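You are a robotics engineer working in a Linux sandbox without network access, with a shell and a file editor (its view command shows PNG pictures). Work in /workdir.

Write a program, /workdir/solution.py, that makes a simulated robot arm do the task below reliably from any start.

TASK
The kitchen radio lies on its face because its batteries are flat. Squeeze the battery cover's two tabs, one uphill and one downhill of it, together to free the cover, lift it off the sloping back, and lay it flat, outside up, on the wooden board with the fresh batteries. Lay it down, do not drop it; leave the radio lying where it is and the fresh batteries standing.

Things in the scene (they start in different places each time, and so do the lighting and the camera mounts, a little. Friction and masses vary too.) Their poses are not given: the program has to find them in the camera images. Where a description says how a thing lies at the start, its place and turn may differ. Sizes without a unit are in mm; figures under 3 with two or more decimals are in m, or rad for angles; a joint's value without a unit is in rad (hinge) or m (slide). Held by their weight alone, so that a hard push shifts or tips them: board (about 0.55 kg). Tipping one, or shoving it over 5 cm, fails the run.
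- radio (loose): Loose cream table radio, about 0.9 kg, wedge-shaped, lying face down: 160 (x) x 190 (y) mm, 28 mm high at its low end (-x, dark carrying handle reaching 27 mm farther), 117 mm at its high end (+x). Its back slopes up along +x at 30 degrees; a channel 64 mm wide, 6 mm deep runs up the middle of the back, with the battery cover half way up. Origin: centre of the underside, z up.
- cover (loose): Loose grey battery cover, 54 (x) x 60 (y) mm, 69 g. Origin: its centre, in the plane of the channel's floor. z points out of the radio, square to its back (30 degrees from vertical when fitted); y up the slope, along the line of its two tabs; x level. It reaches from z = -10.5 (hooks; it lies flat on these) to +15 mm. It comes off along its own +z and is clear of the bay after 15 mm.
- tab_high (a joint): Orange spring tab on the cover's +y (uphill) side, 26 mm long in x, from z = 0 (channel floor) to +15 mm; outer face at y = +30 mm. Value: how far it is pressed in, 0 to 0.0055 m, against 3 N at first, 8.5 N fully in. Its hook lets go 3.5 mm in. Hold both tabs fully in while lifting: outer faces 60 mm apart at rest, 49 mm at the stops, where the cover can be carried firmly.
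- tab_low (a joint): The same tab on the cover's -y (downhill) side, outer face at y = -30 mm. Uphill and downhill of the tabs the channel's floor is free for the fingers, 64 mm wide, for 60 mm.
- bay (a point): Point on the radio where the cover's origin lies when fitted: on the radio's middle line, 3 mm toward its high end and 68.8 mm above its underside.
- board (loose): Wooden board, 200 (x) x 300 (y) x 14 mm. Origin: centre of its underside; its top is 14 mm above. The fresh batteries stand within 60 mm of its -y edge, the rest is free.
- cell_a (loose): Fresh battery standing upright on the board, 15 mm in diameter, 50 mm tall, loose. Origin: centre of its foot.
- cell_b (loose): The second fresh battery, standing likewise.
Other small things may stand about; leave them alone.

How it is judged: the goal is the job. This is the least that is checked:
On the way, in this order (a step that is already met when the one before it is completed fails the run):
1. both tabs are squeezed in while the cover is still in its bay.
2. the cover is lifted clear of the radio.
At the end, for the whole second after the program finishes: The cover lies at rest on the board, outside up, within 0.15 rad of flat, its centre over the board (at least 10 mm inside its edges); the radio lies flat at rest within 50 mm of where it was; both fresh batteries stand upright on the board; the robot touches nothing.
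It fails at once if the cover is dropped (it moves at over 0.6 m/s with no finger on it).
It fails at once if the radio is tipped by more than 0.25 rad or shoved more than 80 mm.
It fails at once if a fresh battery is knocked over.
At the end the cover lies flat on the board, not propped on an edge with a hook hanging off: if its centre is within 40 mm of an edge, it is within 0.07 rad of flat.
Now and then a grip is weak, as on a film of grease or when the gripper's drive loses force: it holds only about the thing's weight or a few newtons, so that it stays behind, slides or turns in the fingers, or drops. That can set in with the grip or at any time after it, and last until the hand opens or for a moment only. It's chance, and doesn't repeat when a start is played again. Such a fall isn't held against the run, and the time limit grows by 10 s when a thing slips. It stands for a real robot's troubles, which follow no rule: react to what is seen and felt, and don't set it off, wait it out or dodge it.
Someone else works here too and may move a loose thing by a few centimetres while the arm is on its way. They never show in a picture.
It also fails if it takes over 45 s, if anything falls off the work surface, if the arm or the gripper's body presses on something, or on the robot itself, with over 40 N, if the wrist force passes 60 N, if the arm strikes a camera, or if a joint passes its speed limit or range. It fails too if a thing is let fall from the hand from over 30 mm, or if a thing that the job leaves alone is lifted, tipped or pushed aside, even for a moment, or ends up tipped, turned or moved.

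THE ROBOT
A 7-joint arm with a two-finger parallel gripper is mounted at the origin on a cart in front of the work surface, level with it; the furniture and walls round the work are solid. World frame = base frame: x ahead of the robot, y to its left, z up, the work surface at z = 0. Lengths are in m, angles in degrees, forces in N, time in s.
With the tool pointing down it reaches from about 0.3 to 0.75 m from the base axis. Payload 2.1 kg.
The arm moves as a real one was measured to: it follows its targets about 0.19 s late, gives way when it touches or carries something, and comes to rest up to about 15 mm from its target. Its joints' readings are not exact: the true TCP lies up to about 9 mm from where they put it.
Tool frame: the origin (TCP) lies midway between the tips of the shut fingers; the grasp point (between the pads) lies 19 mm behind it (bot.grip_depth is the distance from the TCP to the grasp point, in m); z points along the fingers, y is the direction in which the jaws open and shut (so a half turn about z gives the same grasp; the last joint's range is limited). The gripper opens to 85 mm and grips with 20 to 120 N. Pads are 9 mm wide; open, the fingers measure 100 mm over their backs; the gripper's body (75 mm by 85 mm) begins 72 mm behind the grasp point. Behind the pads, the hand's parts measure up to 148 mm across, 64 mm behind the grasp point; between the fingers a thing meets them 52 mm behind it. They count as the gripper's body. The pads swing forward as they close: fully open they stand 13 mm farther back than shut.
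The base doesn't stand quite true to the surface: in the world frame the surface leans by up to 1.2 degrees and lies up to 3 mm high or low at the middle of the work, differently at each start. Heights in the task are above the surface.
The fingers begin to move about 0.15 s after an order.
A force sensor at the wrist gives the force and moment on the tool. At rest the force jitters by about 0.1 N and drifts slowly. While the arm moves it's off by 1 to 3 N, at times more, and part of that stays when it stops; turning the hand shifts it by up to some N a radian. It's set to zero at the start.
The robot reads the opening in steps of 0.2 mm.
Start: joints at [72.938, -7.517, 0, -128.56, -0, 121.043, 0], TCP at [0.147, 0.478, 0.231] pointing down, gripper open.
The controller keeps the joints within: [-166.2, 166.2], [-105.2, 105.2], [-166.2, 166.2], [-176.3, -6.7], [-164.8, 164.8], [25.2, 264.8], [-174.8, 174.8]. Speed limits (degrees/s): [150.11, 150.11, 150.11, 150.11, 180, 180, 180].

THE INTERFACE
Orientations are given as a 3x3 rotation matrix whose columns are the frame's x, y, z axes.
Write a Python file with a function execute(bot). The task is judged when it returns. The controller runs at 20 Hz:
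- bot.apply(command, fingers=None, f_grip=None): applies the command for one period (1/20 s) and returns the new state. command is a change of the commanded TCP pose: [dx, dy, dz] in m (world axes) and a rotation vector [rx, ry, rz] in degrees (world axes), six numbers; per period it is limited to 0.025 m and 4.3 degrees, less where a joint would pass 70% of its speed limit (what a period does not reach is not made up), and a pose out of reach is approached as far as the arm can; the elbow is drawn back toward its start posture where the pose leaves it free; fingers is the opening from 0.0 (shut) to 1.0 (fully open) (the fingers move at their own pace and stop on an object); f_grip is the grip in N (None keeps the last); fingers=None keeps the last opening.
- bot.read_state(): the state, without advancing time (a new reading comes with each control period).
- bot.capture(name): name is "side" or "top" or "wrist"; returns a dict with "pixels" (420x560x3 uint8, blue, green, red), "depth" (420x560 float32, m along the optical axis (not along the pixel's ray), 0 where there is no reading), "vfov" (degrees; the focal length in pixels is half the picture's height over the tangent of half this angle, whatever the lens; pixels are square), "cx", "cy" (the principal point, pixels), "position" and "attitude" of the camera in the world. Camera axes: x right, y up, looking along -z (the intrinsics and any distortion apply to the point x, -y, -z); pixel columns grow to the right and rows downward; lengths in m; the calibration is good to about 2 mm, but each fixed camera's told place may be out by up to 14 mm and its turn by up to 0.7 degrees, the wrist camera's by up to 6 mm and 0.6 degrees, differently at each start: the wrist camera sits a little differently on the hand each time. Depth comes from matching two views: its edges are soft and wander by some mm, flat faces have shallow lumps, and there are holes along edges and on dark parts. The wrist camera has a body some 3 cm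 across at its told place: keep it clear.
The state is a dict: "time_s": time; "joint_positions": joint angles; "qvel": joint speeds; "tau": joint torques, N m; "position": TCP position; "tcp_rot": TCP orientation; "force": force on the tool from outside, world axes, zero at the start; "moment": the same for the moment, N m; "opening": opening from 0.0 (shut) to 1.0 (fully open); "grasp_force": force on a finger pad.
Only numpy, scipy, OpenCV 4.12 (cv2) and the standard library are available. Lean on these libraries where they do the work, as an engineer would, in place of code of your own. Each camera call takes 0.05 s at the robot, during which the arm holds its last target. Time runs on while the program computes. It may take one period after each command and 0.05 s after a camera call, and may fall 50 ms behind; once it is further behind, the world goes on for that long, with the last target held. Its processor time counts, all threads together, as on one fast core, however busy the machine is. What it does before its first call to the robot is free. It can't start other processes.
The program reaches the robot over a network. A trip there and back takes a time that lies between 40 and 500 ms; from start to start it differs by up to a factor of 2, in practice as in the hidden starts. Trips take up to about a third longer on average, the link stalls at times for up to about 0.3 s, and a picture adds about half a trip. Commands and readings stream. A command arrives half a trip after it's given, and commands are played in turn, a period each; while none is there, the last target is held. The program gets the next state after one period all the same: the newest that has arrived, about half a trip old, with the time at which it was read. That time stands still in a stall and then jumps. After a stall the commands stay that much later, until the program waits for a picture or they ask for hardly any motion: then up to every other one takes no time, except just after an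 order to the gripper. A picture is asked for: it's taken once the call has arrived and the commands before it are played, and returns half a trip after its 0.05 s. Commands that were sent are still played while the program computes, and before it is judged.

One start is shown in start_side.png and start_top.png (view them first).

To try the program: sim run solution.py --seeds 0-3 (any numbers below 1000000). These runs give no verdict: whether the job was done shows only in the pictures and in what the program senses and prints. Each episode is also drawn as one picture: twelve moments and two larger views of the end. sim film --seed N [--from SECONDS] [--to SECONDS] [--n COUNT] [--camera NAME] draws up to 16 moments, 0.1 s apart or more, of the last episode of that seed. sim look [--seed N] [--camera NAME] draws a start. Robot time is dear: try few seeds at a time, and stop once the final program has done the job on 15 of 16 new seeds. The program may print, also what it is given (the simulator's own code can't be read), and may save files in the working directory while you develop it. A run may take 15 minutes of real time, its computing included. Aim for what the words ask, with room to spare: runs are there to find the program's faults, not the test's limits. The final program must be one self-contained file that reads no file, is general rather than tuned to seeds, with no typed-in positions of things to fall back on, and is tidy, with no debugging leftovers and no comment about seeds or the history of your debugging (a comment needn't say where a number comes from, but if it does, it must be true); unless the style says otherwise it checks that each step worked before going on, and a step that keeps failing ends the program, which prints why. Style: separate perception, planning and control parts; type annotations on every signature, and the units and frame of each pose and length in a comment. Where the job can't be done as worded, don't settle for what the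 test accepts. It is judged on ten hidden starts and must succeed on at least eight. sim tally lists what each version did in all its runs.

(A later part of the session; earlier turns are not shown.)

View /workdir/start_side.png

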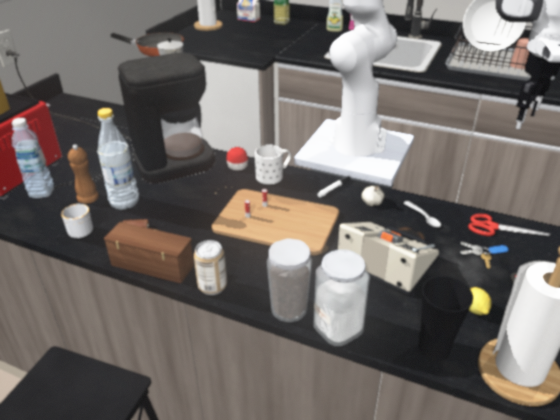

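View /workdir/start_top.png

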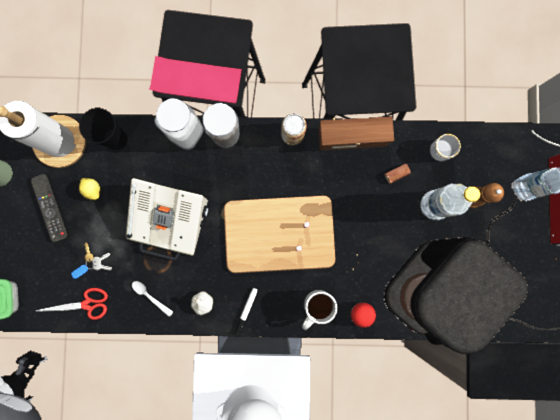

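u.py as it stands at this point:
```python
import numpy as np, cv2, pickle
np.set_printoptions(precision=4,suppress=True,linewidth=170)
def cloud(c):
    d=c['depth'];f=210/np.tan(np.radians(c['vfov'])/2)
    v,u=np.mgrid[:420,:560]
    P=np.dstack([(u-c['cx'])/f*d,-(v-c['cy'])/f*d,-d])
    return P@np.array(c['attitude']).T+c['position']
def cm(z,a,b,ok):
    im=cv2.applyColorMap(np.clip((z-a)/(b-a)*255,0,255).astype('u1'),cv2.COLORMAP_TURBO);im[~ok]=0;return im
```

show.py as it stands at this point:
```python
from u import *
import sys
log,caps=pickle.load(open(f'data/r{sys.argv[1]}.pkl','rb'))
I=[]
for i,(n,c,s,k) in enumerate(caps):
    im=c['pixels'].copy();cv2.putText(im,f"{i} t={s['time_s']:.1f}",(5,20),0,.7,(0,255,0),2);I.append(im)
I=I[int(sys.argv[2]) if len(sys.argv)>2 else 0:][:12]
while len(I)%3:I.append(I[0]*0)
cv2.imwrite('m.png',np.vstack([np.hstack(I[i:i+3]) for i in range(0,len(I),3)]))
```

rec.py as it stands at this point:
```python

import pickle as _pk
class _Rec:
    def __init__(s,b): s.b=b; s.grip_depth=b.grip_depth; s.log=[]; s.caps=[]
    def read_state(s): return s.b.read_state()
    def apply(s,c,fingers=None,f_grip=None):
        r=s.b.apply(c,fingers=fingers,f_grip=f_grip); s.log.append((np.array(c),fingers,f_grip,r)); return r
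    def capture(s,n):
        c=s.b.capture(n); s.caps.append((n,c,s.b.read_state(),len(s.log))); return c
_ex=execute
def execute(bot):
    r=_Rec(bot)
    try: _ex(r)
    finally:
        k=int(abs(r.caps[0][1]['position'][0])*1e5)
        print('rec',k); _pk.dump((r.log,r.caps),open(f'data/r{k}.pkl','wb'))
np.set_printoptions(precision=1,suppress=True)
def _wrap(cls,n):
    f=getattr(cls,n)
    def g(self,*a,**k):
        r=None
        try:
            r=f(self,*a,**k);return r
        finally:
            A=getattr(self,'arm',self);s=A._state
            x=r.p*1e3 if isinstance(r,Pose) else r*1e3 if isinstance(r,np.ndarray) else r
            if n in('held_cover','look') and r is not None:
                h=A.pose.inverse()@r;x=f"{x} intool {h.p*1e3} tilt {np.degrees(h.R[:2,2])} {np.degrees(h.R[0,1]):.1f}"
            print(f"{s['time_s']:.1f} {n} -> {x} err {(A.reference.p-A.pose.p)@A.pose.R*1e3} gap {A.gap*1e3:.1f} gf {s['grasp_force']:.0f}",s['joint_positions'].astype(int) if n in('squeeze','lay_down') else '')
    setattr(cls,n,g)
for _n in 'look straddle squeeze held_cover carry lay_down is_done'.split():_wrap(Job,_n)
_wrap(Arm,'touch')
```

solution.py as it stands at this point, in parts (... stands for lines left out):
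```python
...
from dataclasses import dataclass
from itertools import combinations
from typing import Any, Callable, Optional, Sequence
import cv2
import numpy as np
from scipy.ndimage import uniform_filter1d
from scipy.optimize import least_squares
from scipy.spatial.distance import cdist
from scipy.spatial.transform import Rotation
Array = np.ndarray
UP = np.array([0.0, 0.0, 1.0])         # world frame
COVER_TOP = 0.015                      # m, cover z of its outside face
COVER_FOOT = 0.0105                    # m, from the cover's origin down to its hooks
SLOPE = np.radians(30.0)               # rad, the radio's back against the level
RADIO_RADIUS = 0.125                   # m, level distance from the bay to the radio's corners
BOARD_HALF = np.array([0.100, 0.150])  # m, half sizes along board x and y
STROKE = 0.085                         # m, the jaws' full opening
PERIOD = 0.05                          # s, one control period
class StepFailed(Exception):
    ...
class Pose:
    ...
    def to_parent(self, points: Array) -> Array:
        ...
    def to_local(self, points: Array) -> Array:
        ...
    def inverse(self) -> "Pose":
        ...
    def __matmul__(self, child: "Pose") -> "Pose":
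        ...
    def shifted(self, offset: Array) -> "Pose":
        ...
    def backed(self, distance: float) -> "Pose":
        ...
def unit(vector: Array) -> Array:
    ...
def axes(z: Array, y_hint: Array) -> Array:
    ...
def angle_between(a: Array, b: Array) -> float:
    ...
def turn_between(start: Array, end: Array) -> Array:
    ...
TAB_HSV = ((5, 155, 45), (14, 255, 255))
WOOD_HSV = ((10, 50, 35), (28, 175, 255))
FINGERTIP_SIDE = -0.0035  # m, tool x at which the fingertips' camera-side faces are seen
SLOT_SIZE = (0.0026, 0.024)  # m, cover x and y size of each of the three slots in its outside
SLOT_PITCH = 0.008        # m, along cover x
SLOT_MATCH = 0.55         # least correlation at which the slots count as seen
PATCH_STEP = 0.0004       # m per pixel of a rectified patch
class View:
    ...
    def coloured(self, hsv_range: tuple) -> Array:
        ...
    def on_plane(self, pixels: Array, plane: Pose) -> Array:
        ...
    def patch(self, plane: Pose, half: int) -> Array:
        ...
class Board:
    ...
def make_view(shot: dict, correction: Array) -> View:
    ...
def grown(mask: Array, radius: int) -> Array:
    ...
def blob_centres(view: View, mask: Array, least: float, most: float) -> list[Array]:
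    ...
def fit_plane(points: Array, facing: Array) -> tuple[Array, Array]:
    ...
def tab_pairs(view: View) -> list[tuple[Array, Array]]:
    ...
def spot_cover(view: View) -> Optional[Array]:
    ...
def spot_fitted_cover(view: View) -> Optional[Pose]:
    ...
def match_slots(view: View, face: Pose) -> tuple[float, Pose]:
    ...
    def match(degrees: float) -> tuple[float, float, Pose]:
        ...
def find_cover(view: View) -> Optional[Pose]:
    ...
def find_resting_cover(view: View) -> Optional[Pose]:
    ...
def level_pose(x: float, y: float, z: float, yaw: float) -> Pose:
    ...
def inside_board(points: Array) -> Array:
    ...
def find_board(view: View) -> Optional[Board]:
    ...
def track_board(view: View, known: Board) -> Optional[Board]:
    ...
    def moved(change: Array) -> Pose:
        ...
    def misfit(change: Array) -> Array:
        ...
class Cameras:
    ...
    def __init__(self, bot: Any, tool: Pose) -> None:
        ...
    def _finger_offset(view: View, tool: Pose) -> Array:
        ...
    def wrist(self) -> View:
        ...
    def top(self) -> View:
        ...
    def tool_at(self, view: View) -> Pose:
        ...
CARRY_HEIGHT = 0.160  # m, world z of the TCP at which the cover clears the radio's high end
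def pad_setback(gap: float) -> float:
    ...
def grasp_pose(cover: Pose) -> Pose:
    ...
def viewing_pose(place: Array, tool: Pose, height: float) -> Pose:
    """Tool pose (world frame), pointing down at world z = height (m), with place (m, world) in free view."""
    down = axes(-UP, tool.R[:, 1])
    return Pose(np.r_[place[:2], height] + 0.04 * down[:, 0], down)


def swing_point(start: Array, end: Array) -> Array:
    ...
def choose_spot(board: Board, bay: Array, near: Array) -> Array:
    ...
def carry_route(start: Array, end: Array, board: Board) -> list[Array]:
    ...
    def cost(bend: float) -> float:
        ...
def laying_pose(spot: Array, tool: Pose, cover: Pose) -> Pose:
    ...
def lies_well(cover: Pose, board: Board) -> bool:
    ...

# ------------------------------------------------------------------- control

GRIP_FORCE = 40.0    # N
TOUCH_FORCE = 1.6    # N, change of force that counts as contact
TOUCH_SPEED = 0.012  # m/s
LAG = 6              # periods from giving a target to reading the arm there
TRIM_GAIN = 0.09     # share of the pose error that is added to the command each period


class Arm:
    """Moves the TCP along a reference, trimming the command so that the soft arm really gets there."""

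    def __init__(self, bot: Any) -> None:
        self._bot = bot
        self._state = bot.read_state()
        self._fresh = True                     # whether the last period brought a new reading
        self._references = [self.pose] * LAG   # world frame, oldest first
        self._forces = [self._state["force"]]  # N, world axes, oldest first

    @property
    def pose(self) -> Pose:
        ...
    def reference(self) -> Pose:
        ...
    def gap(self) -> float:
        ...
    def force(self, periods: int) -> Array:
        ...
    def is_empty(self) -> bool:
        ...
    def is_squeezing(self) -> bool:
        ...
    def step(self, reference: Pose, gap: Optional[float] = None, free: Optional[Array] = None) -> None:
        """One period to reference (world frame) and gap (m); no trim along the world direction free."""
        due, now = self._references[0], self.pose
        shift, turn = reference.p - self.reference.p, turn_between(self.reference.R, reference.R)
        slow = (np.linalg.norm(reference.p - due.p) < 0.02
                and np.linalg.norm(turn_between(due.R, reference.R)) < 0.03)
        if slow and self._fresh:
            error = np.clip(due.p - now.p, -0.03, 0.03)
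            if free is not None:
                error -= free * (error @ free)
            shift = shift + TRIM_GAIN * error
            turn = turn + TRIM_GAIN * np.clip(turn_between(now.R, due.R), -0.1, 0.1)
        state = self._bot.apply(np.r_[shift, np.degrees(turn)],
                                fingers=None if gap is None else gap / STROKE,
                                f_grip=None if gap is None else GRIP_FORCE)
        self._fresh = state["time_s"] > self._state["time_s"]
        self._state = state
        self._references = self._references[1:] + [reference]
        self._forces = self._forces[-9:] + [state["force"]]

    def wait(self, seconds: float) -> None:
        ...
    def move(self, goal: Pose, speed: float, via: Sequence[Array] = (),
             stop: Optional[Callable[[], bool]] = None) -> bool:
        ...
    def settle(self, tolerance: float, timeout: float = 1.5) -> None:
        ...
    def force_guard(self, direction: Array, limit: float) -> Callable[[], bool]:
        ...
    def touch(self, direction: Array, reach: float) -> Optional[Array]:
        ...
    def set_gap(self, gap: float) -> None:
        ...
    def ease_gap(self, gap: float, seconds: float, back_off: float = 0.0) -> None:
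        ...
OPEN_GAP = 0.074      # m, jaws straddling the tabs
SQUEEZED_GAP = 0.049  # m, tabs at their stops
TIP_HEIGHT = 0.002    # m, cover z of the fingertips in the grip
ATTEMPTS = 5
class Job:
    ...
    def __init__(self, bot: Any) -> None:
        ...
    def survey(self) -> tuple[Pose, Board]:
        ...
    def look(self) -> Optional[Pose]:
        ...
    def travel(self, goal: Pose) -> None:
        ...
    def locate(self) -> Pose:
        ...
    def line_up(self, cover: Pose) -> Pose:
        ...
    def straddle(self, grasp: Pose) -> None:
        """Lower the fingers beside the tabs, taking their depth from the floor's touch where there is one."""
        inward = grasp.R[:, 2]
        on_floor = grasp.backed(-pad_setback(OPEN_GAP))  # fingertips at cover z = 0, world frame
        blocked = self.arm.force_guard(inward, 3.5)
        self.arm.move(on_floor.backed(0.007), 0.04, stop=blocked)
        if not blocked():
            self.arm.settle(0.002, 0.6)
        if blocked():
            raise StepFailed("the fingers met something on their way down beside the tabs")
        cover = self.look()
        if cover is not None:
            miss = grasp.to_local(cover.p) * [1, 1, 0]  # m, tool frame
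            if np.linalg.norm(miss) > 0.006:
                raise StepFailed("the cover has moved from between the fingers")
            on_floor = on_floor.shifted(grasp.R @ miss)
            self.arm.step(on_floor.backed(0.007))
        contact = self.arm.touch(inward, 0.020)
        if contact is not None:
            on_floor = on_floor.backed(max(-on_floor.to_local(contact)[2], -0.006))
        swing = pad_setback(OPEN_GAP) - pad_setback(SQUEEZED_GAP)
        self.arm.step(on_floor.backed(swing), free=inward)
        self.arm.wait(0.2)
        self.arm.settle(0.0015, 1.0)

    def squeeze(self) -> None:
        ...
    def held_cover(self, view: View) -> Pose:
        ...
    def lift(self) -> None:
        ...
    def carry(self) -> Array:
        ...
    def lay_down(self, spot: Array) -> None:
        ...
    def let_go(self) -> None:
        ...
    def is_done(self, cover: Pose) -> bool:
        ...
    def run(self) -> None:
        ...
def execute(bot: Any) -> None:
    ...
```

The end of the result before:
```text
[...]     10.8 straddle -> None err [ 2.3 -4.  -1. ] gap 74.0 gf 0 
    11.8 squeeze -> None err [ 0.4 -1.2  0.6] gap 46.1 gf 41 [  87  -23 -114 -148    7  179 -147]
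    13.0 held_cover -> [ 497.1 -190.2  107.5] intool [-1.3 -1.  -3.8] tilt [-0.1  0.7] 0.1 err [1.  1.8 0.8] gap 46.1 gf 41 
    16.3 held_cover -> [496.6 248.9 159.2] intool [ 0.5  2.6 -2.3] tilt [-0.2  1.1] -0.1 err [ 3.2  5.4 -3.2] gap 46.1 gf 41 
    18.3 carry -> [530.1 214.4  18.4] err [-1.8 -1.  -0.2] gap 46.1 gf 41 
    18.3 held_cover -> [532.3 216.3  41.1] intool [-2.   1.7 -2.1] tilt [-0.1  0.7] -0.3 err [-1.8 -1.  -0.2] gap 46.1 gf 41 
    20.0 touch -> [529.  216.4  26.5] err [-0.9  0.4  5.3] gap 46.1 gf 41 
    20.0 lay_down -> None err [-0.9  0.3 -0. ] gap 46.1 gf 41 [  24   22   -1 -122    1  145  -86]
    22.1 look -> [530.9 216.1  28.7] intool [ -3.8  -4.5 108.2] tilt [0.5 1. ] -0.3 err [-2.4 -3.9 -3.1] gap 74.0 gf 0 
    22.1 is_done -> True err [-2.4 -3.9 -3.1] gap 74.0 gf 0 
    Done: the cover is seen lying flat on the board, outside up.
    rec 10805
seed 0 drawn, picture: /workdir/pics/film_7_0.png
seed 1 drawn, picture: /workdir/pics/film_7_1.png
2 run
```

```bash
cd /workdir; sed -i "s/r.caps\[0\]\[1\]\['position'\]/r.caps[1][1]['position']/" rec.py; cat > tr.py <<'E'
from u import *
import sys
log,caps=pickle.load(open(f'data/r{sys.argv[1]}.pkl','rb'));a,b=map(float,sys.argv[2:4]);n=int(sys.argv[4]) if len(sys.argv)>4 else 2
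np.set_printoptions(precision=1)
p=caps[0][2]['position'].copy();s0=[l[3] for l in log if l[3]['time_s']>=a][0];R=s0['tcp_rot'];o=s0['position']
for i,(c,f,g,s) in enumerate(log):
    p+=c[:3]
    if i%n==0 and a<=s['time_s']<=b:print('%.2f'%s['time_s'],(p-o)@R*1e3,(s['position']-o)@R*1e3,s['force']@R,round(s['opening']*85,1),round(s['grasp_force'],1))
E
python3 tr.py 10805 8.2 13; python3 tr.py 10805 19.3 21.5; python3 show.py 10805 2
```

View /workdir/m.png

View /workdir/pics/film_7_0.png

```text
8.23 [-6.4  8.5  4.6] [-0.4  0.4  0.1] [ 2.1  0.6 -1. ] 74.0 0.0
8.34 [-6.4  9.   4.9] [-1.5  1.4  0.3] [ 1.4  0.8 -1.3] 74.0 0.0
8.63 [-6.3  9.2  5.6] [-2.6  3.3  1.1] [ 1.9  0.6 -1.5] 74.0 0.0
8.73 [-6.   9.2  6.8] [-2.5  3.6  1.4] [ 1.7  0.7 -1.2] 74.0 0.0
8.82 [-5.7  9.1  7.9] [-2.5  3.7  1.6] [ 1.5  0.6 -1.5] 74.0 0.0
8.93 [-5.5  9.1  9.1] [-2.4  3.5  2.3] [ 1.8  0.2 -1.4] 74.0 0.0
9.03 [-5.2  9.1 10.3] [-2.1  3.4  3.3] [ 1.3  0.6 -1.2] 74.0 0.0
9.12 [-5.1  9.1 11.5] [-1.6  3.3  4.4] [ 1.9  0.6 -1.6] 74.0 0.0
9.22 [-5.   9.1 12.7] [-1.1  3.2  5.6] [ 1.5  1.1 -1.3] 74.0 0.0
9.33 [-5.   9.1 13.9] [-0.7  3.2  6.9] [ 1.6  0.7 -1.5] 74.0 0.0
9.43 [-5.   9.2 15.1] [-0.4  3.2  8. ] [ 2.   0.6 -1.4] 74.0 0.0
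9.53 [-5.1  9.2 16.3] [-0.3  3.2  9.2] [ 1.7  0.5 -1.4] 74.0 0.0
9.62 [-5.4  9.1  7.6] [-0.6  3.6  9.9] [ 2.3  0.9 -7.1] 74.0 2.6
9.72 [-5.4  9.1  7.8] [-1.   4.3 10.3] [ 2.4  1.2 -6.9] 74.0 2.8
9.83 [-5.4  8.9  8.2] [-1.5  5.1  9.9] [ 1.4  1.  -1.6] 74.0 0.0
9.93 [-5.3  8.5  8. ] [-2.5  5.6  8.9] [ 1.7  1.  -1.3] 74.0 0.0
10.03 [-5.   8.1  7.2] [-3.2  5.4  8.6] [ 1.5  0.6 -1.3] 74.0 0.0
10.12 [-4.6  7.8  6.4] [-3.3  5.2  8.5] [ 1.8  0.7 -1.5] 74.0 0.0
10.22 [-4.2  7.4  5.6] [-3.4  5.6  8.3] [ 1.5  0.8 -1.4] 74.0 0.0
10.32 [-3.7  7.   4.8] [-3.7  6.3  7.7] [ 1.3  0.9 -1.4] 74.0 0.0
10.43 [-3.3  6.4  4.2] [-4.1  7.2  6.9] [ 1.6  0.9 -1.7] 74.0 0.0
10.53 [-2.7  5.7  3.7] [-4.4  7.8  6.2] [ 1.4  0.7 -1.1] 74.0 0.0
10.63 [-2.1  4.8  3.4] [-4.4  8.   5.6] [ 1.6  0.7 -1.1] 74.0 0.0
10.72 [-1.5  4.   3.1] [-4.   7.8  5.2] [ 1.6  0.4 -1.2] 74.0 0.0
10.83 [-1.   3.2  2.9] [-3.4  7.3  5. ] [ 1.9  0.5 -1.3] 74.0 0.0
10.93 [-0.6  2.5  2.4] [-2.7  6.7  4.9] [ 1.6  0.7 -1.5] 74.0 0.0
11.03 [-0.4  1.9  1.9] [-2.   6.2  4.8] [ 1.6  0.7 -1.6] 74.0 0.0
11.12 [-0.2  1.4  1.4] [-1.5  5.8  4.8] [ 1.7  0.7 -1.2] 71.7 0.0
11.23 [-0.2  1.   0.9] [-1.   5.6  4.6] [ 1.6  0.7 -1.4] 66.3 0.0
11.32 [-0.2  0.6  0.4] [-0.8  5.4  4.4] [ 1.9  0.8 -1.4] 62.1 0.0
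11.43 [-0.3  0.2 -0.1] [-1.1  5.   3.7] [ 1.5  0.1 -1.6] 56.6 4.5
11.53 [-0.3 -0.1 -0.3] [-1.5  4.7  2.8] [ 1.4  0.5 -2.4] 51.8 6.8
11.62 [-0.2 -0.3 -0.3] [-1.9  4.6  2. ] [ 1.7  0.4 -2.9] 47.8 15.9
11.73 [-0.  -0.5 -0.2] [-2.   4.5  1.3] [ 1.3  1.2 -0.7] 46.1 41.1
11.82 [ 0.1 -0.8 -0.1] [-1.5  4.4  1.4] [ 1.4  1.6 -0.9] 46.1 41.1
11.93 [ 0.2 -1.  -0.9] [-1.5  4.4  1.4] [ 1.2  1.7 -1.1] 46.1 41.1
12.03 [ 0.2 -1.2 -3.4] [-1.4  4.4  1.4] [ 1.1  2.  -1.1] 46.1 41.1
12.13 [ 0.2 -1.5 -7.3] [-1.2  4.5  1.4] [ 1.3  1.3 -0.9] 46.1 41.1
12.22 [  0.2  -1.7 -12.4] [-0.5  4.5  1. ] [ 1.5  1.6 -0.5] 46.1 41.1
12.32 [ -0.1  -2.  -18.5] [ 0.4  4.6 -1.1] [1.3 1.1 0. ] 46.1 41.1
12.43 [ -0.4  -2.3 -24.8] [ 0.5  4.4 -5. ] [ 1.3  0.5 -1. ] 46.1 41.1
12.53 [ -0.8  -2.6 -30.9] [  0.1   3.9 -10.9] [ 1.5  0.3 -1.1] 46.1 41.1
12.63 [ -1.1  -2.8 -36. ] [ -0.5   3.6 -17.5] [ 1.6  0.6 -1.3] 46.1 41.1
12.72 [ -1.2  -2.9 -39.7] [ -1.2   3.4 -23.7] [ 1.   0.1 -1.6] 46.1 41.1
12.82 [ -1.3  -3.  -41.6] [ -1.9   2.9 -30.1] [ 1.7  0.5 -1.2] 46.1 41.1
12.93 [ -1.2  -2.9 -41.8] [ -2.3   1.9 -35.7] [ 1.7  1.2 -1. ] 46.1 41.1
19.36 [1.8 1.2 3.7] [-0.  -0.2  0.5] [1.7 2.4 0.9] 46.1 41.1
19.47 [1.6 1.2 4.9] [-0.  -0.6  1.7] [1.5 2.2 0.6] 46.1 41.1
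19.57 [1.5 1.3 6.1] [-0.  -0.9  2.8] [1.5 2.4 0.7] 46.1 41.1
19.67 [1.4 1.4 7.3] [-0. -1.  4.] [1.7 1.9 0.6] 46.1 41.1
19.77 [1.2 1.6 8.5] [ 0.  -1.   5.2] [1.4 2.4 0.8] 46.1 41.1
19.87 [1.1 1.7 9.7] [ 0.  -1.   6.4] [1.6 2.4 0.8] 46.1 41.1
19.96 [ 0.9  1.8 10.9] [ 0.1 -0.6  6.8] [ 1.8  2.  -0.4] 46.1 41.1
20.07 [0.8 1.9 5.8] [ 0.2 -0.4  6.9] [ 1.6  1.6 -1.4] 46.1 41.2
20.17 [0.6 1.9 6.5] [ 0.2 -0.2  6.9] [ 1.8  1.9 -0.9] 46.1 41.2
20.27 [0.4 1.9 7.3] [ 0.2 -0.2  6.9] [1.9 2.7 0.5] 47.6 20.9
20.37 [0.3 1.9 7.3] [ 0.2 -0.2  7. ] [1.4 2.2 0.6] 52.9 6.2
20.47 [0.1 1.9 7.3] [ 0.2 -0.3  7.2] [1.6 2.3 0.7] 58.7 3.5
20.55 [-0.1  2.   7.2] [ 0.2 -0.4  7.3] [1.6 2.2 0.2] 62.7 0.0
20.66 [-0.3  2.   7.1] [ 0.3 -0.4  7.3] [ 1.5  2.3 -0.1] 68.8 0.0
20.77 [-0.4  2.   6.3] [ 0.3 -0.4  7.3] [ 1.5  2.5 -0.1] 74.0 0.0
20.87 [-0.6  2.1  0.8] [ 0.3 -0.4  7.3] [1.4 2.3 0. ] 74.0 0.0
20.96 [-0.8  2.1 -9.8] [ 0.3 -0.4  7.3] [1.7 2.3 0.3] 74.0 0.0
21.06 [ -0.7   2.1 -24.1] [ 0.3 -0.4  7.3] [1.6 2.2 0.1] 74.0 0.0
21.17 [ -0.7   2.1 -41. ] [0.5 1.1 5.1] [1.8 2.1 1.3] 74.0 0.0
21.26 [ -0.6   2.1 -58.8] [ 0.8  3.1 -1.2] [2.1 2.1 1.4] 74.0 0.0
21.37 [ -0.5   2.1 -75.6] [  1.4   5.  -15. ] [0.9 2.3 0.8] 74.0 0.0
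21.46 [ -0.5   2.1 -90. ] [  1.9   6.4 -31. ] [ 1.8  2.2 -0. ] 74.0 0.0
```

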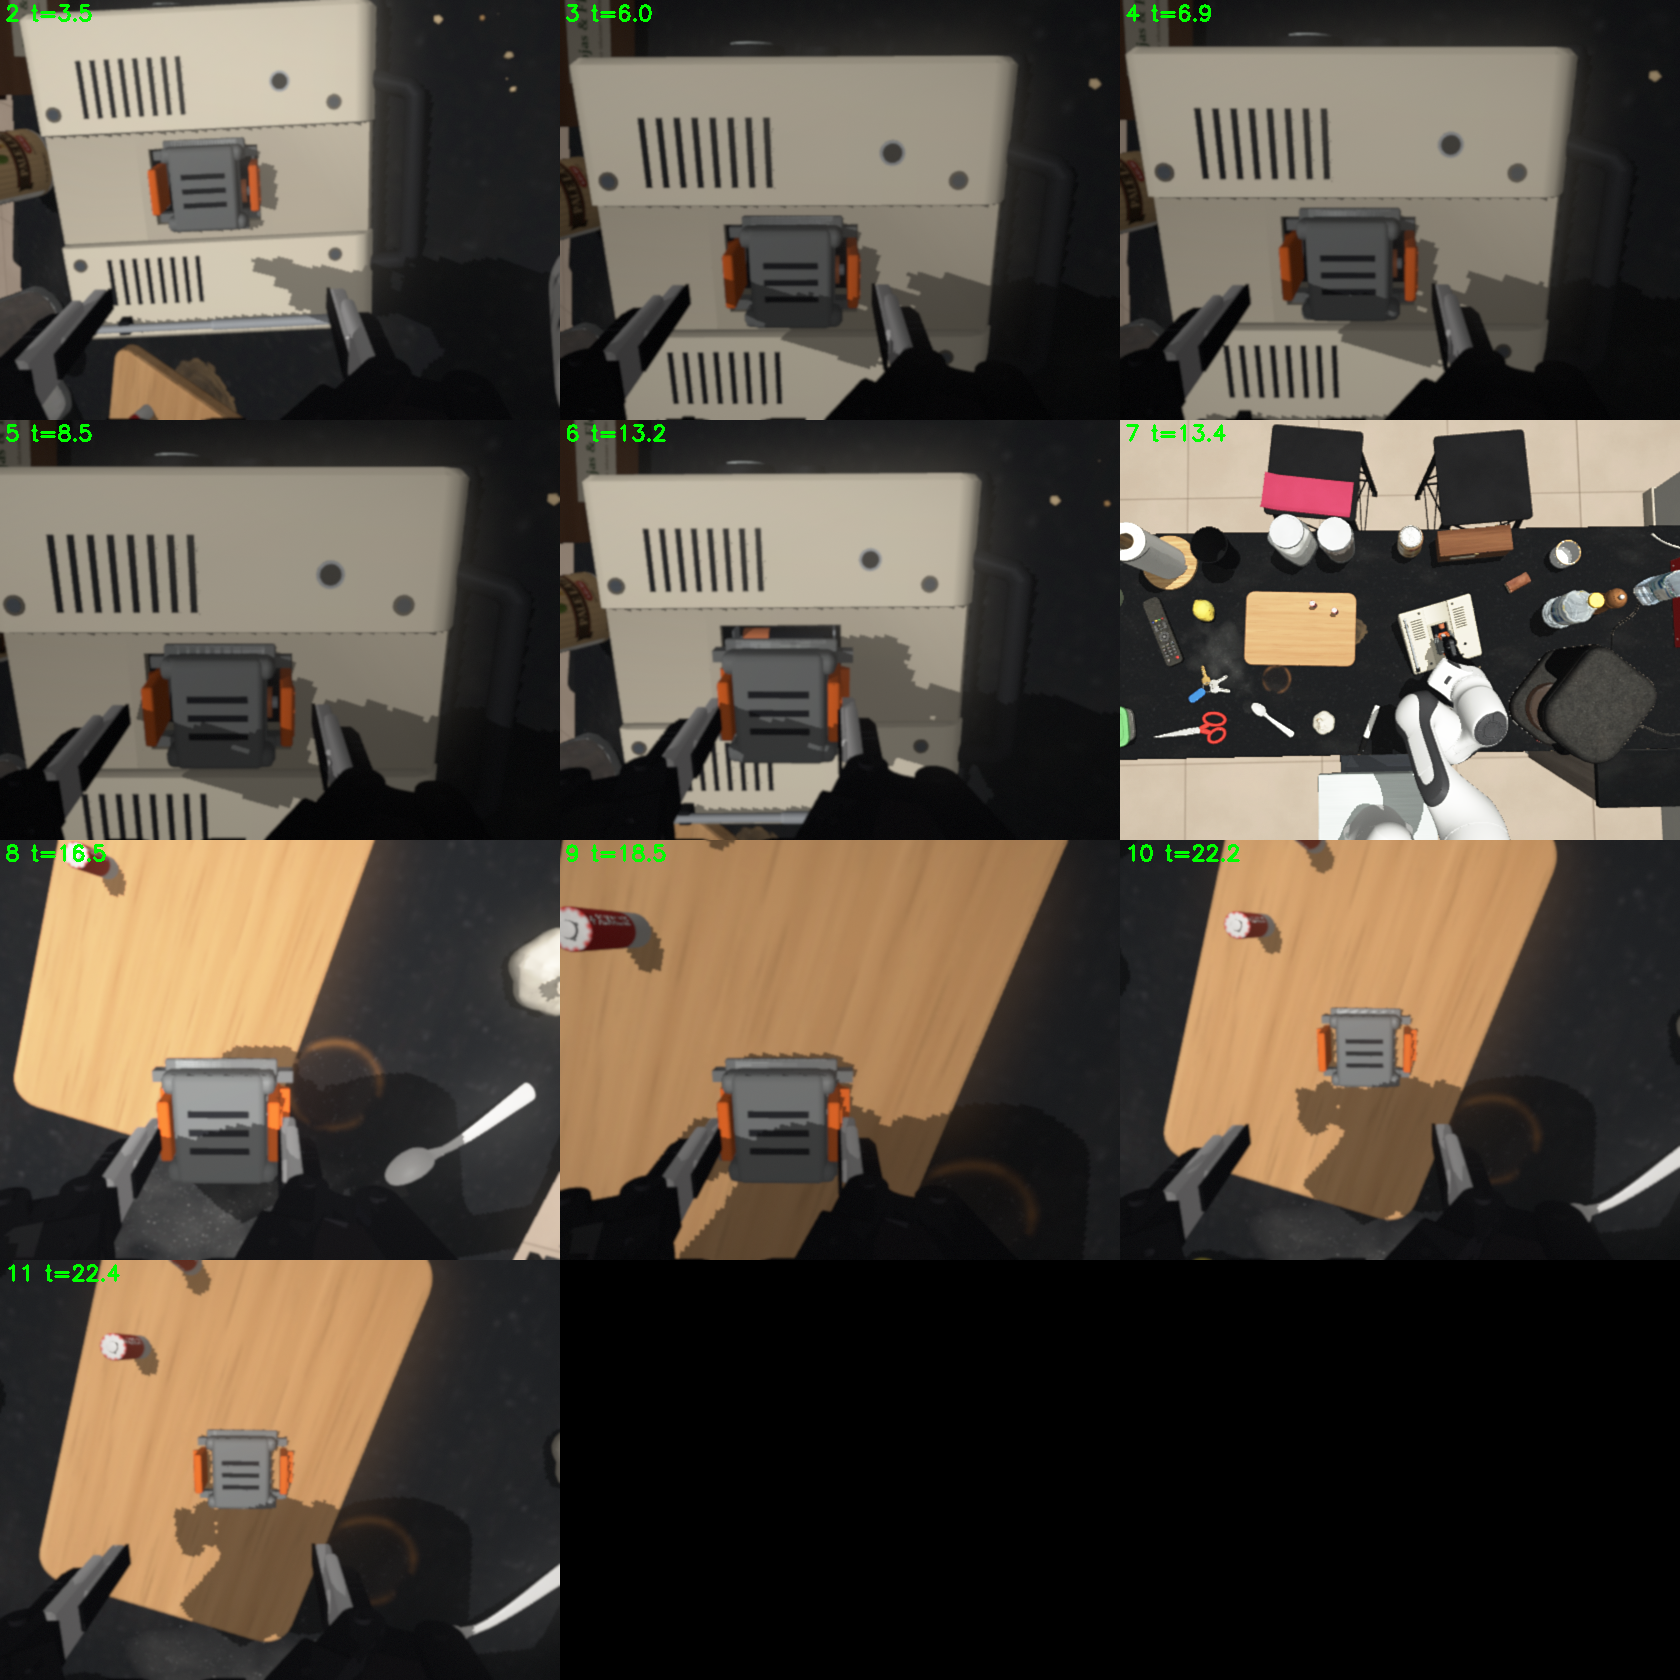

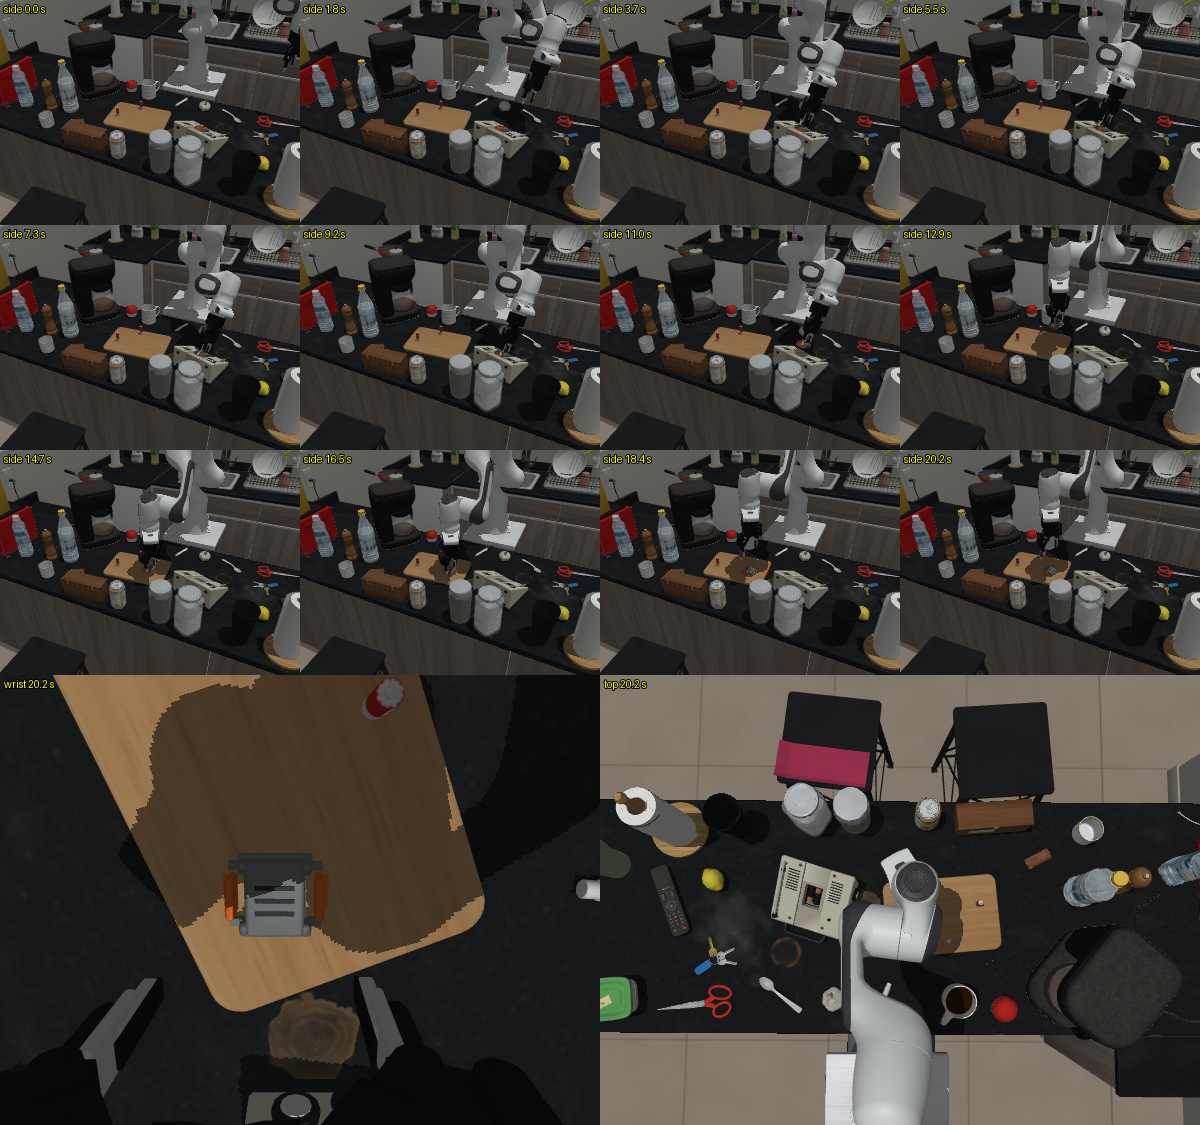

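```bash
cd /workdir; python3 - <<'E'
s=open('solution.py').read()
s=s.replace('''TRIM_GAIN = 0.09     # share of the pose error that is added to the command each period
''','''TRIM_GAIN = 0.10     # share of the pose error that is added to the command for good, each period
PULL_GAIN = 0.5      # share of the position error that is added to the command while it lasts
''')
s=s.replace('''        self._forces = [self._state["force"]]  # N, world axes, oldest first
''','''        self._forces = [self._state["force"]]  # N, world axes, oldest first
        self._pull = np.zeros(3)               # m, world axes, the command's proportional part
''')
s=s.replace('''        if slow and self._fresh:
''','''        pull = self._pull if slow else 0.8 * self._pull
        if slow and self._fresh:
''')
s=s.replace('''            shift = shift + TRIM_GAIN * error
''','''            pull = (pull + PULL_GAIN * np.clip(error, -0.008, 0.008)) / 2
            shift = shift + TRIM_GAIN * error
''')
s=s.replace("np.r_[shift, np.degrees(turn)],","np.r_[shift + pull - self._pull, np.degrees(turn)],")
s=s.replace("        self._state = state\n","        self._state, self._pull = state, pull\n")
s=s.replace("self.arm.settle(0.0015, 1.0)","self.arm.settle(0.0018, 2.0)").replace("+ 0.04 * down[:, 0]","+ 0.02 * down[:, 0]")
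open('solution.py','w').write(s)
E
grep -c "_pull" solution.py; cat solution.py rec.py > dev.py; sim run dev.py --seeds 2-7
```

```text
4
seed 2: ran (21.94 s)
  peaks (forces smoothed over 0.04 s; joint_speed as a share of its limit): {'wrist_N': 3.69, 'joint_speed': 0.46}
  printed:
    2.2 look -> [519.8 195.4  72.8] intool [ 3.7 -1.5 76.1] tilt [-1.2 -0.9] -1.0 err [4.2 1.3 1.1] gap 85.0 gf 0 
    4.5 look -> [519.6 194.7  72.6] intool [-3.6 -1.2 15.3] tilt [ 0.2 -0. ] 0.2 err [-2.8 -1.  -2.8] gap 74.0 gf 0 
    5.0 look -> [519.7 194.5  72.6] intool [-1.5 -0.2 17.2] tilt [ 0.2 -0.1] 0.4 err [-1.3 -0.3 -0.9] gap 74.0 gf 0 
    6.6 look -> [519.3 194.2  72.4] intool [-0.5 -0.4 -3.3] tilt [-0.2  0.1] -0.5 err [-0.1  0.  -0.7] gap 74.0 gf 0 
    7.7 touch -> [522.5 192.3  63.7] err [1.2 1.3 4.7] gap 74.0 gf 2 
    9.9 straddle -> None err [-1.4 -0.2 -0.2] gap 74.0 gf 0 
    10.9 squeeze -> None err [-0.1 -0.2  1.6] gap 46.1 gf 41 [  26    9   -6 -140  -74  164   14]
    12.1 held_cover -> [498.2 197.2 109.7] intool [-1.6 -0.4 -1.9] tilt [-0.   0.1] -0.1 err [-0.  -0.8  2.6] gap 46.1 gf 41 
    14.4 held_cover -> [502.3 -47.9 160.5] intool [2.5 0.9 1.8] tilt [0.1 0.6] 0.0 err [4.4 3.6 2.3] gap 46.1 gf 41 
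    16.1 carry -> [494.5 -77.8  14.7] err [0.7 0.4 0.1] gap 46.1 gf 41 
    16.1 held_cover -> [495.1 -78.6  37.3] intool [-0.3  1.1  0.4] tilt [-0.1  0.2] 0.2 err [0.7 0.4 0.1] gap 46.1 gf 41 
    18.0 touch -> [494.3 -76.1  25.4] err [-1.3  0.6  7.6] gap 46.1 gf 41 
    18.0 lay_down -> None err [-1.3  0.5 -0. ] gap 46.1 gf 41 [  -2   13   -6 -137    4  151  -88]
    20.2 look -> [493.4 -77.7  25.2] intool [ -2.8  -6.9 116.5] tilt [-0.3  0.4] 0.5 err [-1.7 -4.3  1.7] gap 74.0 gf 0 
    20.2 is_done -> True err [-1.7 -4.3  1.7] gap 74.0 gf 0 
    Done: the cover is seen lying flat on the board, outside up.
    rec 41707
seed 3: ran (22.27 s, 0.05 s of it while the program computed)
  peaks (forces smoothed over 0.04 s; joint_speed as a share of its limit): {'wrist_N': 7.86, 'joint_speed': 0.67}
  printed:
    3.4 look -> [ 498.3 -180.9   70.1] intool [ 1.4  7.2 78.9] tilt [ 2.  -2.7] 0.6 err [-4.   5.2  1.5] gap 85.0 gf 0 
    5.6 look -> [ 498.2 -182.    70.5] intool [-0.8 -0.9 16.6] tilt [ 0.1 -0.1] 0.1 err [ 0.3 -1.  -0.9] gap 74.0 gf 0 
    7.0 look -> [ 498.  -182.1   70.5] intool [ 0.5 -0.7 -2.1] tilt [-0.1 -0.2] -0.3 err [ 0.5 -0.6  0.6] gap 74.0 gf 0 
    8.4 touch -> [ 504.7 -182.1   59.6] err [0.3 0.1 5.5] gap 74.0 gf 5 
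    9.7 straddle -> None err [-0.1 -0.5 -0.4] gap 74.0 gf 0 
    10.7 squeeze -> None err [ 0.3 -1.4  0.2] gap 46.1 gf 41 [  88  -22 -111 -154   23  192 -147]
    11.9 held_cover -> [ 472.2 -188.2  105.5] intool [-2.2 -2.9 -4.8] tilt [0.7 0.9] -0.0 err [2.8 0.7 3.8] gap 46.1 gf 41 
    14.9 held_cover -> [527.2 186.9 162.7] intool [ 0.5  6.1 -8.8] tilt [0.2 0.8] 0.0 err [ 1.9  1.3 -6.1] gap 46.1 gf 41 
    16.8 carry -> [533.7 184.7  19.4] err [-1.7 -1.8 -1.5] gap 46.1 gf 41 
    16.8 held_cover -> [536.3 186.4  40.7] intool [-2.7  1.2 -3.8] tilt [0.3 0.3] 0.1 err [-1.7 -1.8 -1.5] gap 46.1 gf 41 
    18.5 touch -> [532.1 187.   26. ] err [0.1 0.9 6.8] gap 46.1 gf 41 
    18.6 lay_down -> None err [ 0.1  0.9 -0. ] gap 46.1 gf 41 [  17   21    1 -124   -1  146  -74]
    20.6 look -> [533.6 184.2  29.3] intool [ -1.3  -6.6 110.1] tilt [-0.9 -1. ] -0.1 err [ 0.8 -5.1 -0.6] gap 74.0 gf 0 
    20.6 is_done -> True err [ 0.8 -5.1 -0.6] gap 74.0 gf 0 
    Done: the cover is seen lying flat on the board, outside up.
    rec 40853
seed 4: ran (21.23 s, 0.05 s of it while the program computed)
  peaks (forces smoothed over 0.04 s; joint_speed as a share of its limit): {'wrist_N': 4.25, 'joint_speed': 0.46}
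  printed:
    2.3 look -> [586.3 215.6  68.4] intool [ 5.1 21.9 84.3] tilt [-0.1 -1.1] 0.1 err [4.9 4.1 1.4] gap 85.0 gf 0 
    4.8 look -> [585.7 214.2  68.5] intool [-4.9 -3.  13.5] tilt [0.1 0.3] -0.4 err [-3.4 -2.8 -4.4] gap 74.0 gf 0 
    5.7 look -> [585.6 213.8  68.4] intool [-1.  -1.1 16.7] tilt [0.1 0.1] 0.3 err [-0.6 -1.  -1.3] gap 74.0 gf 0 
    7.3 look -> [585.5 213.9  68.5] intool [-0.8 -0.5 -3.3] tilt [ 0.  -0.1] -0.2 err [-0.8 -0.5 -0.6] gap 74.0 gf 0 
    7.9 touch -> [589.1 212.9  65.6] err [ 0.1 -1.8  3.7] gap 74.0 gf 3 
    9.6 straddle -> None err [-0.9 -0.1 -0.7] gap 74.0 gf 0 
    10.6 squeeze -> None err [0.4 0.2 0.8] gap 46.1 gf 41 [  37   18  -16 -129  -58  164    0]
    11.8 held_cover -> [564.7 219.9 106. ] intool [ 0.  -0.7  3. ] tilt [-0.   0.4] 0.0 err [-0.7 -0.9  2.9] gap 46.1 gf 41 
    13.7 held_cover -> [529.7  21.9 161.5] intool [-4.7  1.2  4.2] tilt [0.3 0.8] 0.2 err [5.  8.  5.7] gap 46.1 gf 41 
    15.6 carry -> [531.3   1.   13.7] err [ 0.2  0.2 -0.9] gap 46.1 gf 41 
    15.6 held_cover -> [532.1   0.8  35.4] intool [1.  1.6 4.2] tilt [-0.  0.] -0.1 err [ 0.2  0.2 -0.9] gap 46.1 gf 41 
    17.3 touch -> [529.8   1.7  29. ] err [-1.2  1.2  6.4] gap 46.1 gf 41 
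    17.4 lay_down -> None err [-1.2  0.9  0. ] gap 46.1 gf 41 [   4   16   -4 -131    3  148  -79]
    19.5 look -> [531.2   1.8  24.1] intool [ -1.4  -6.  116.7] tilt [0.7 0.6] -0.4 err [-2.  -4.7  0.8] gap 74.0 gf 0 
    19.5 is_done -> True err [-2.  -4.7  0.8] gap 74.0 gf 0 
    Done: the cover is seen lying flat on the board, outside up.
    rec 44864
seed 5: ran (24.53 s)
  peaks (forces smoothed over 0.04 s; joint_speed as a share of its limit): {'wrist_N': 7.25, 'joint_speed': 0.68}
  printed:
    3.6 look -> [ 500.  -184.9   65.8] intool [-7.  19.  77.6] tilt [-0.5 -1.4] -1.5 err [-2.   8.3  2. ] gap 85.0 gf 0 
    6.0 look -> [ 500.1 -186.9   67. ] intool [-1.1  0.2 17.1] tilt [ 0.5 -0.1] -0.1 err [ 0.9 -0.7 -0.1] gap 74.0 gf 0 
    7.5 look -> [ 499.7 -187.2   67. ] intool [-0.5 -0.6 -4. ] tilt [0.3 0.1] 0.2 err [-0.2 -0.3 -1.2] gap 74.0 gf 0 
    8.3 touch -> [ 505.1 -184.8   62.1] err [-3.1 -1.8  3.7] gap 74.0 gf 3 
    10.6 straddle -> None err [-1.   1.7 -0.1] gap 74.0 gf 0 
    11.6 squeeze -> None err [ 3.2 -2.3  0.7] gap 46.1 gf 41 [  99  -17 -117 -153   31  194 -139]
    13.2 held_cover -> [ 469.5 -178.4   89.1] intool [ 7.6 -1.3  9.1] tilt [-0.4  1. ] 0.3 err [ 2.6 14.1  2.6] gap 45.9 gf 41 
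    16.5 held_cover -> [594.1 166.8 155.4] intool [ 4.   1.6 -2.9] tilt [-0.2  1.2] 0.6 err [-1.6 -1.8 -7.5] gap 45.9 gf 41 
    18.8 carry -> [598.  147.5  15.7] err [-1.  -1.7 -3.3] gap 45.9 gf 41 
    18.8 held_cover -> [599.1 148.5  36.3] intool [ 1.3 -0.5  2.2] tilt [0.  0.6] 0.0 err [-1.  -1.7 -3.3] gap 45.9 gf 41 
    20.7 touch -> [595.2 145.9  30.3] err [0.8 2.4 8.9] gap 45.9 gf 41 
    20.8 lay_down -> None err [0.7 2.  0.1] gap 45.9 gf 41 [  14   27    0 -113    0  141  -69]
    22.9 look -> [597.8 146.8  26.6] intool [ -2.8  -6.5 113.6] tilt [-0.5  0.1] -0.3 err [-2.5 -5.4  0.2] gap 74.0 gf 0 
    22.9 is_done -> True err [-2.5 -5.4  0.2] gap 74.0 gf 0 
    Done: the cover is seen lying flat on the board, outside up.
    rec 41003
seed 6: ran (24.1 s, 0.06 s of it while the program computed)
  peaks (forces smoothed over 0.04 s; joint_speed as a share of its limit): {'wrist_N': 4.57, 'joint_speed': 0.56}
  printed:
    2.4 look -> [544.3 200.9  77.7] intool [12.9 17.7 68.3] tilt [-0.5 -0.8] -0.5 err [5.4 4.  1.5] gap 85.0 gf 0 
    4.8 look -> [544.4 199.4  77.6] intool [-3.9  0.  16.5] tilt [ 0.7 -0. ] 0.6 err [-2.3 -0.1 -1.6] gap 74.0 gf 0 
    5.5 look -> [544.4 199.7  77.6] intool [-0.2 -0.9 16.8] tilt [ 0.2 -0. ] 0.1 err [-0.4 -0.9 -1.2] gap 74.0 gf 0 
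    7.1 look -> [544.2 199.4  77.5] intool [ 0.  -1.5 -3.9] tilt [-0.7  0. ] -0.5 err [ 0.3 -1.3 -1.2] gap 74.0 gf 0 
    8.6 touch -> [551.1 199.3  66. ] err [-0.3 -0.2  5.4] gap 74.0 gf 2 
    10.8 straddle -> None err [-1.5 -0.6 -0.1] gap 74.0 gf 0 
    11.8 squeeze -> None err [0.1 0.1 1.5] gap 46.1 gf 41 [  26   12   -9 -137  -74  171    2]
    13.1 held_cover -> [519.4 199.5 121.8] intool [ -2.8  -1.3 -12.5] tilt [ 0.3 -0.3] 0.3 err [-1.4 -1.9  3.9] gap 46.1 gf 41 
    15.5 held_cover -> [551.9 -13.3 162.4] intool [-0.1  8.2  2.2] tilt [-0.3  0.9] 0.2 err [9.2 5.7 4.4] gap 46.1 gf 41 
    17.9 carry -> [556.2 -28.2  22. ] err [ 0.3 -3.7 -4.4] gap 46.1 gf 41 
    17.9 held_cover -> [557.9 -28.3  39.6] intool [ 0.  -1.3 -3.8] tilt [-0.2 -0.4] 0.3 err [ 0.3 -3.7 -4.4] gap 46.1 gf 41 
    19.9 touch -> [553.5 -27.5  28.5] err [-0.2  1.9  9.3] gap 46.1 gf 41 
    20.0 lay_down -> None err [-0.2  1.6 -0. ] gap 46.1 gf 41 [   1   20   -4 -126    2  146  -91]
    22.3 look -> [557.1 -28.   32.5] intool [ -1.1  -3.8 113.8] tilt [0.2 0.6] -0.7 err [-0.6 -4.5  6.3] gap 74.0 gf 0 
    22.3 is_done -> True err [-0.6 -4.5  6.3] gap 74.0 gf 0 
    Done: the cover is seen lying flat on the board, outside up.
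    rec 43381
seed 7: ran (25.01 s)
  peaks (forces smoothed over 0.04 s; joint_speed as a share of its limit): {'wrist_N': 7.84, 'joint_speed': 0.7}
  printed:
    3.4 look -> [ 517.8 -145.5   71.8] intool [-3.6 12.1 72.1] tilt [ 0.8 -2. ] -0.9 err [-0.4  7.4  1.8] gap 85.0 gf 0 
    5.6 look -> [ 518.2 -147.3   73.7] intool [-0.6  1.8 17.8] tilt [-0.2 -0.2] -0.1 err [0.9 0.2 1.1] gap 74.0 gf 0 
    7.1 look -> [ 517.8 -148.    73.6] intool [ 0.9  0.3 -5.7] tilt [0.5 0.1] 0.5 err [ 1.6  0.6 -3. ] gap 74.0 gf 0 
    8.4 touch -> [ 523.4 -149.3   64.5] err [ 0.5 -0.2  4.5] gap 74.0 gf 6 
    10.4 straddle -> None err [-0.6  0.4 -0.8] gap 74.0 gf 0 
    11.3 squeeze -> None err [ 0.8 -0.2  1.4] gap 46.1 gf 41 [ 111  -16 -120 -152   41  197 -140]
    13.0 held_cover -> [ 481.5 -150.6  105.2] intool [ -3.1 -10.7   9.5] tilt [0.3 2.3] -0.5 err [ 4.8  3.3 17.9] gap 46.1 gf 41 
    16.7 held_cover -> [538.6 248.6 155. ] intool [ 7.5 -1.4 -8.9] tilt [0.3 1.4] 0.2 err [ 13.5  -8.2 -14.2] gap 46.1 gf 41 
    19.0 carry -> [534.2 235.7  22. ] err [-1.2 -2.2 -2.6] gap 46.1 gf 41 
    19.0 held_cover -> [535.4 235.6  43.6] intool [-1.  -0.5 -2.7] tilt [0.4 0. ] 0.3 err [-1.2 -2.2 -2.6] gap 46.1 gf 41 
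    20.9 touch -> [531.3 234.5  32.7] err [1.5 2.3 9.1] gap 46.1 gf 41 
    20.9 lay_down -> None err [1.4 2.  0.1] gap 46.1 gf 41 [  18   23    5 -120   -3  143  -56]
    23.2 look -> [533.9 235.8  33.2] intool [ -1.4  -4.4 115.2] tilt [-1.4 -0.5] 0.2 err [-1.4 -3.5  8.4] gap 74.0 gf 0 
    23.2 is_done -> True err [-1.4 -3.5  8.4] gap 74.0 gf 0 
    Done: the cover is seen lying flat on the board, outside up.
    rec 41520
seed 2 drawn, picture: /workdir/pics/film_13_2.png
seed 3 drawn, picture: /workdir/pics/film_13_3.png
seed 4 drawn, picture: /workdir/pics/film_13_4.png
seed 5 drawn, picture: /workdir/pics/film_13_5.png
seed 6 drawn, picture: /workdir/pics/film_13_6.png
seed 7 drawn, picture: /workdir/pics/film_13_7.png
6 run
```

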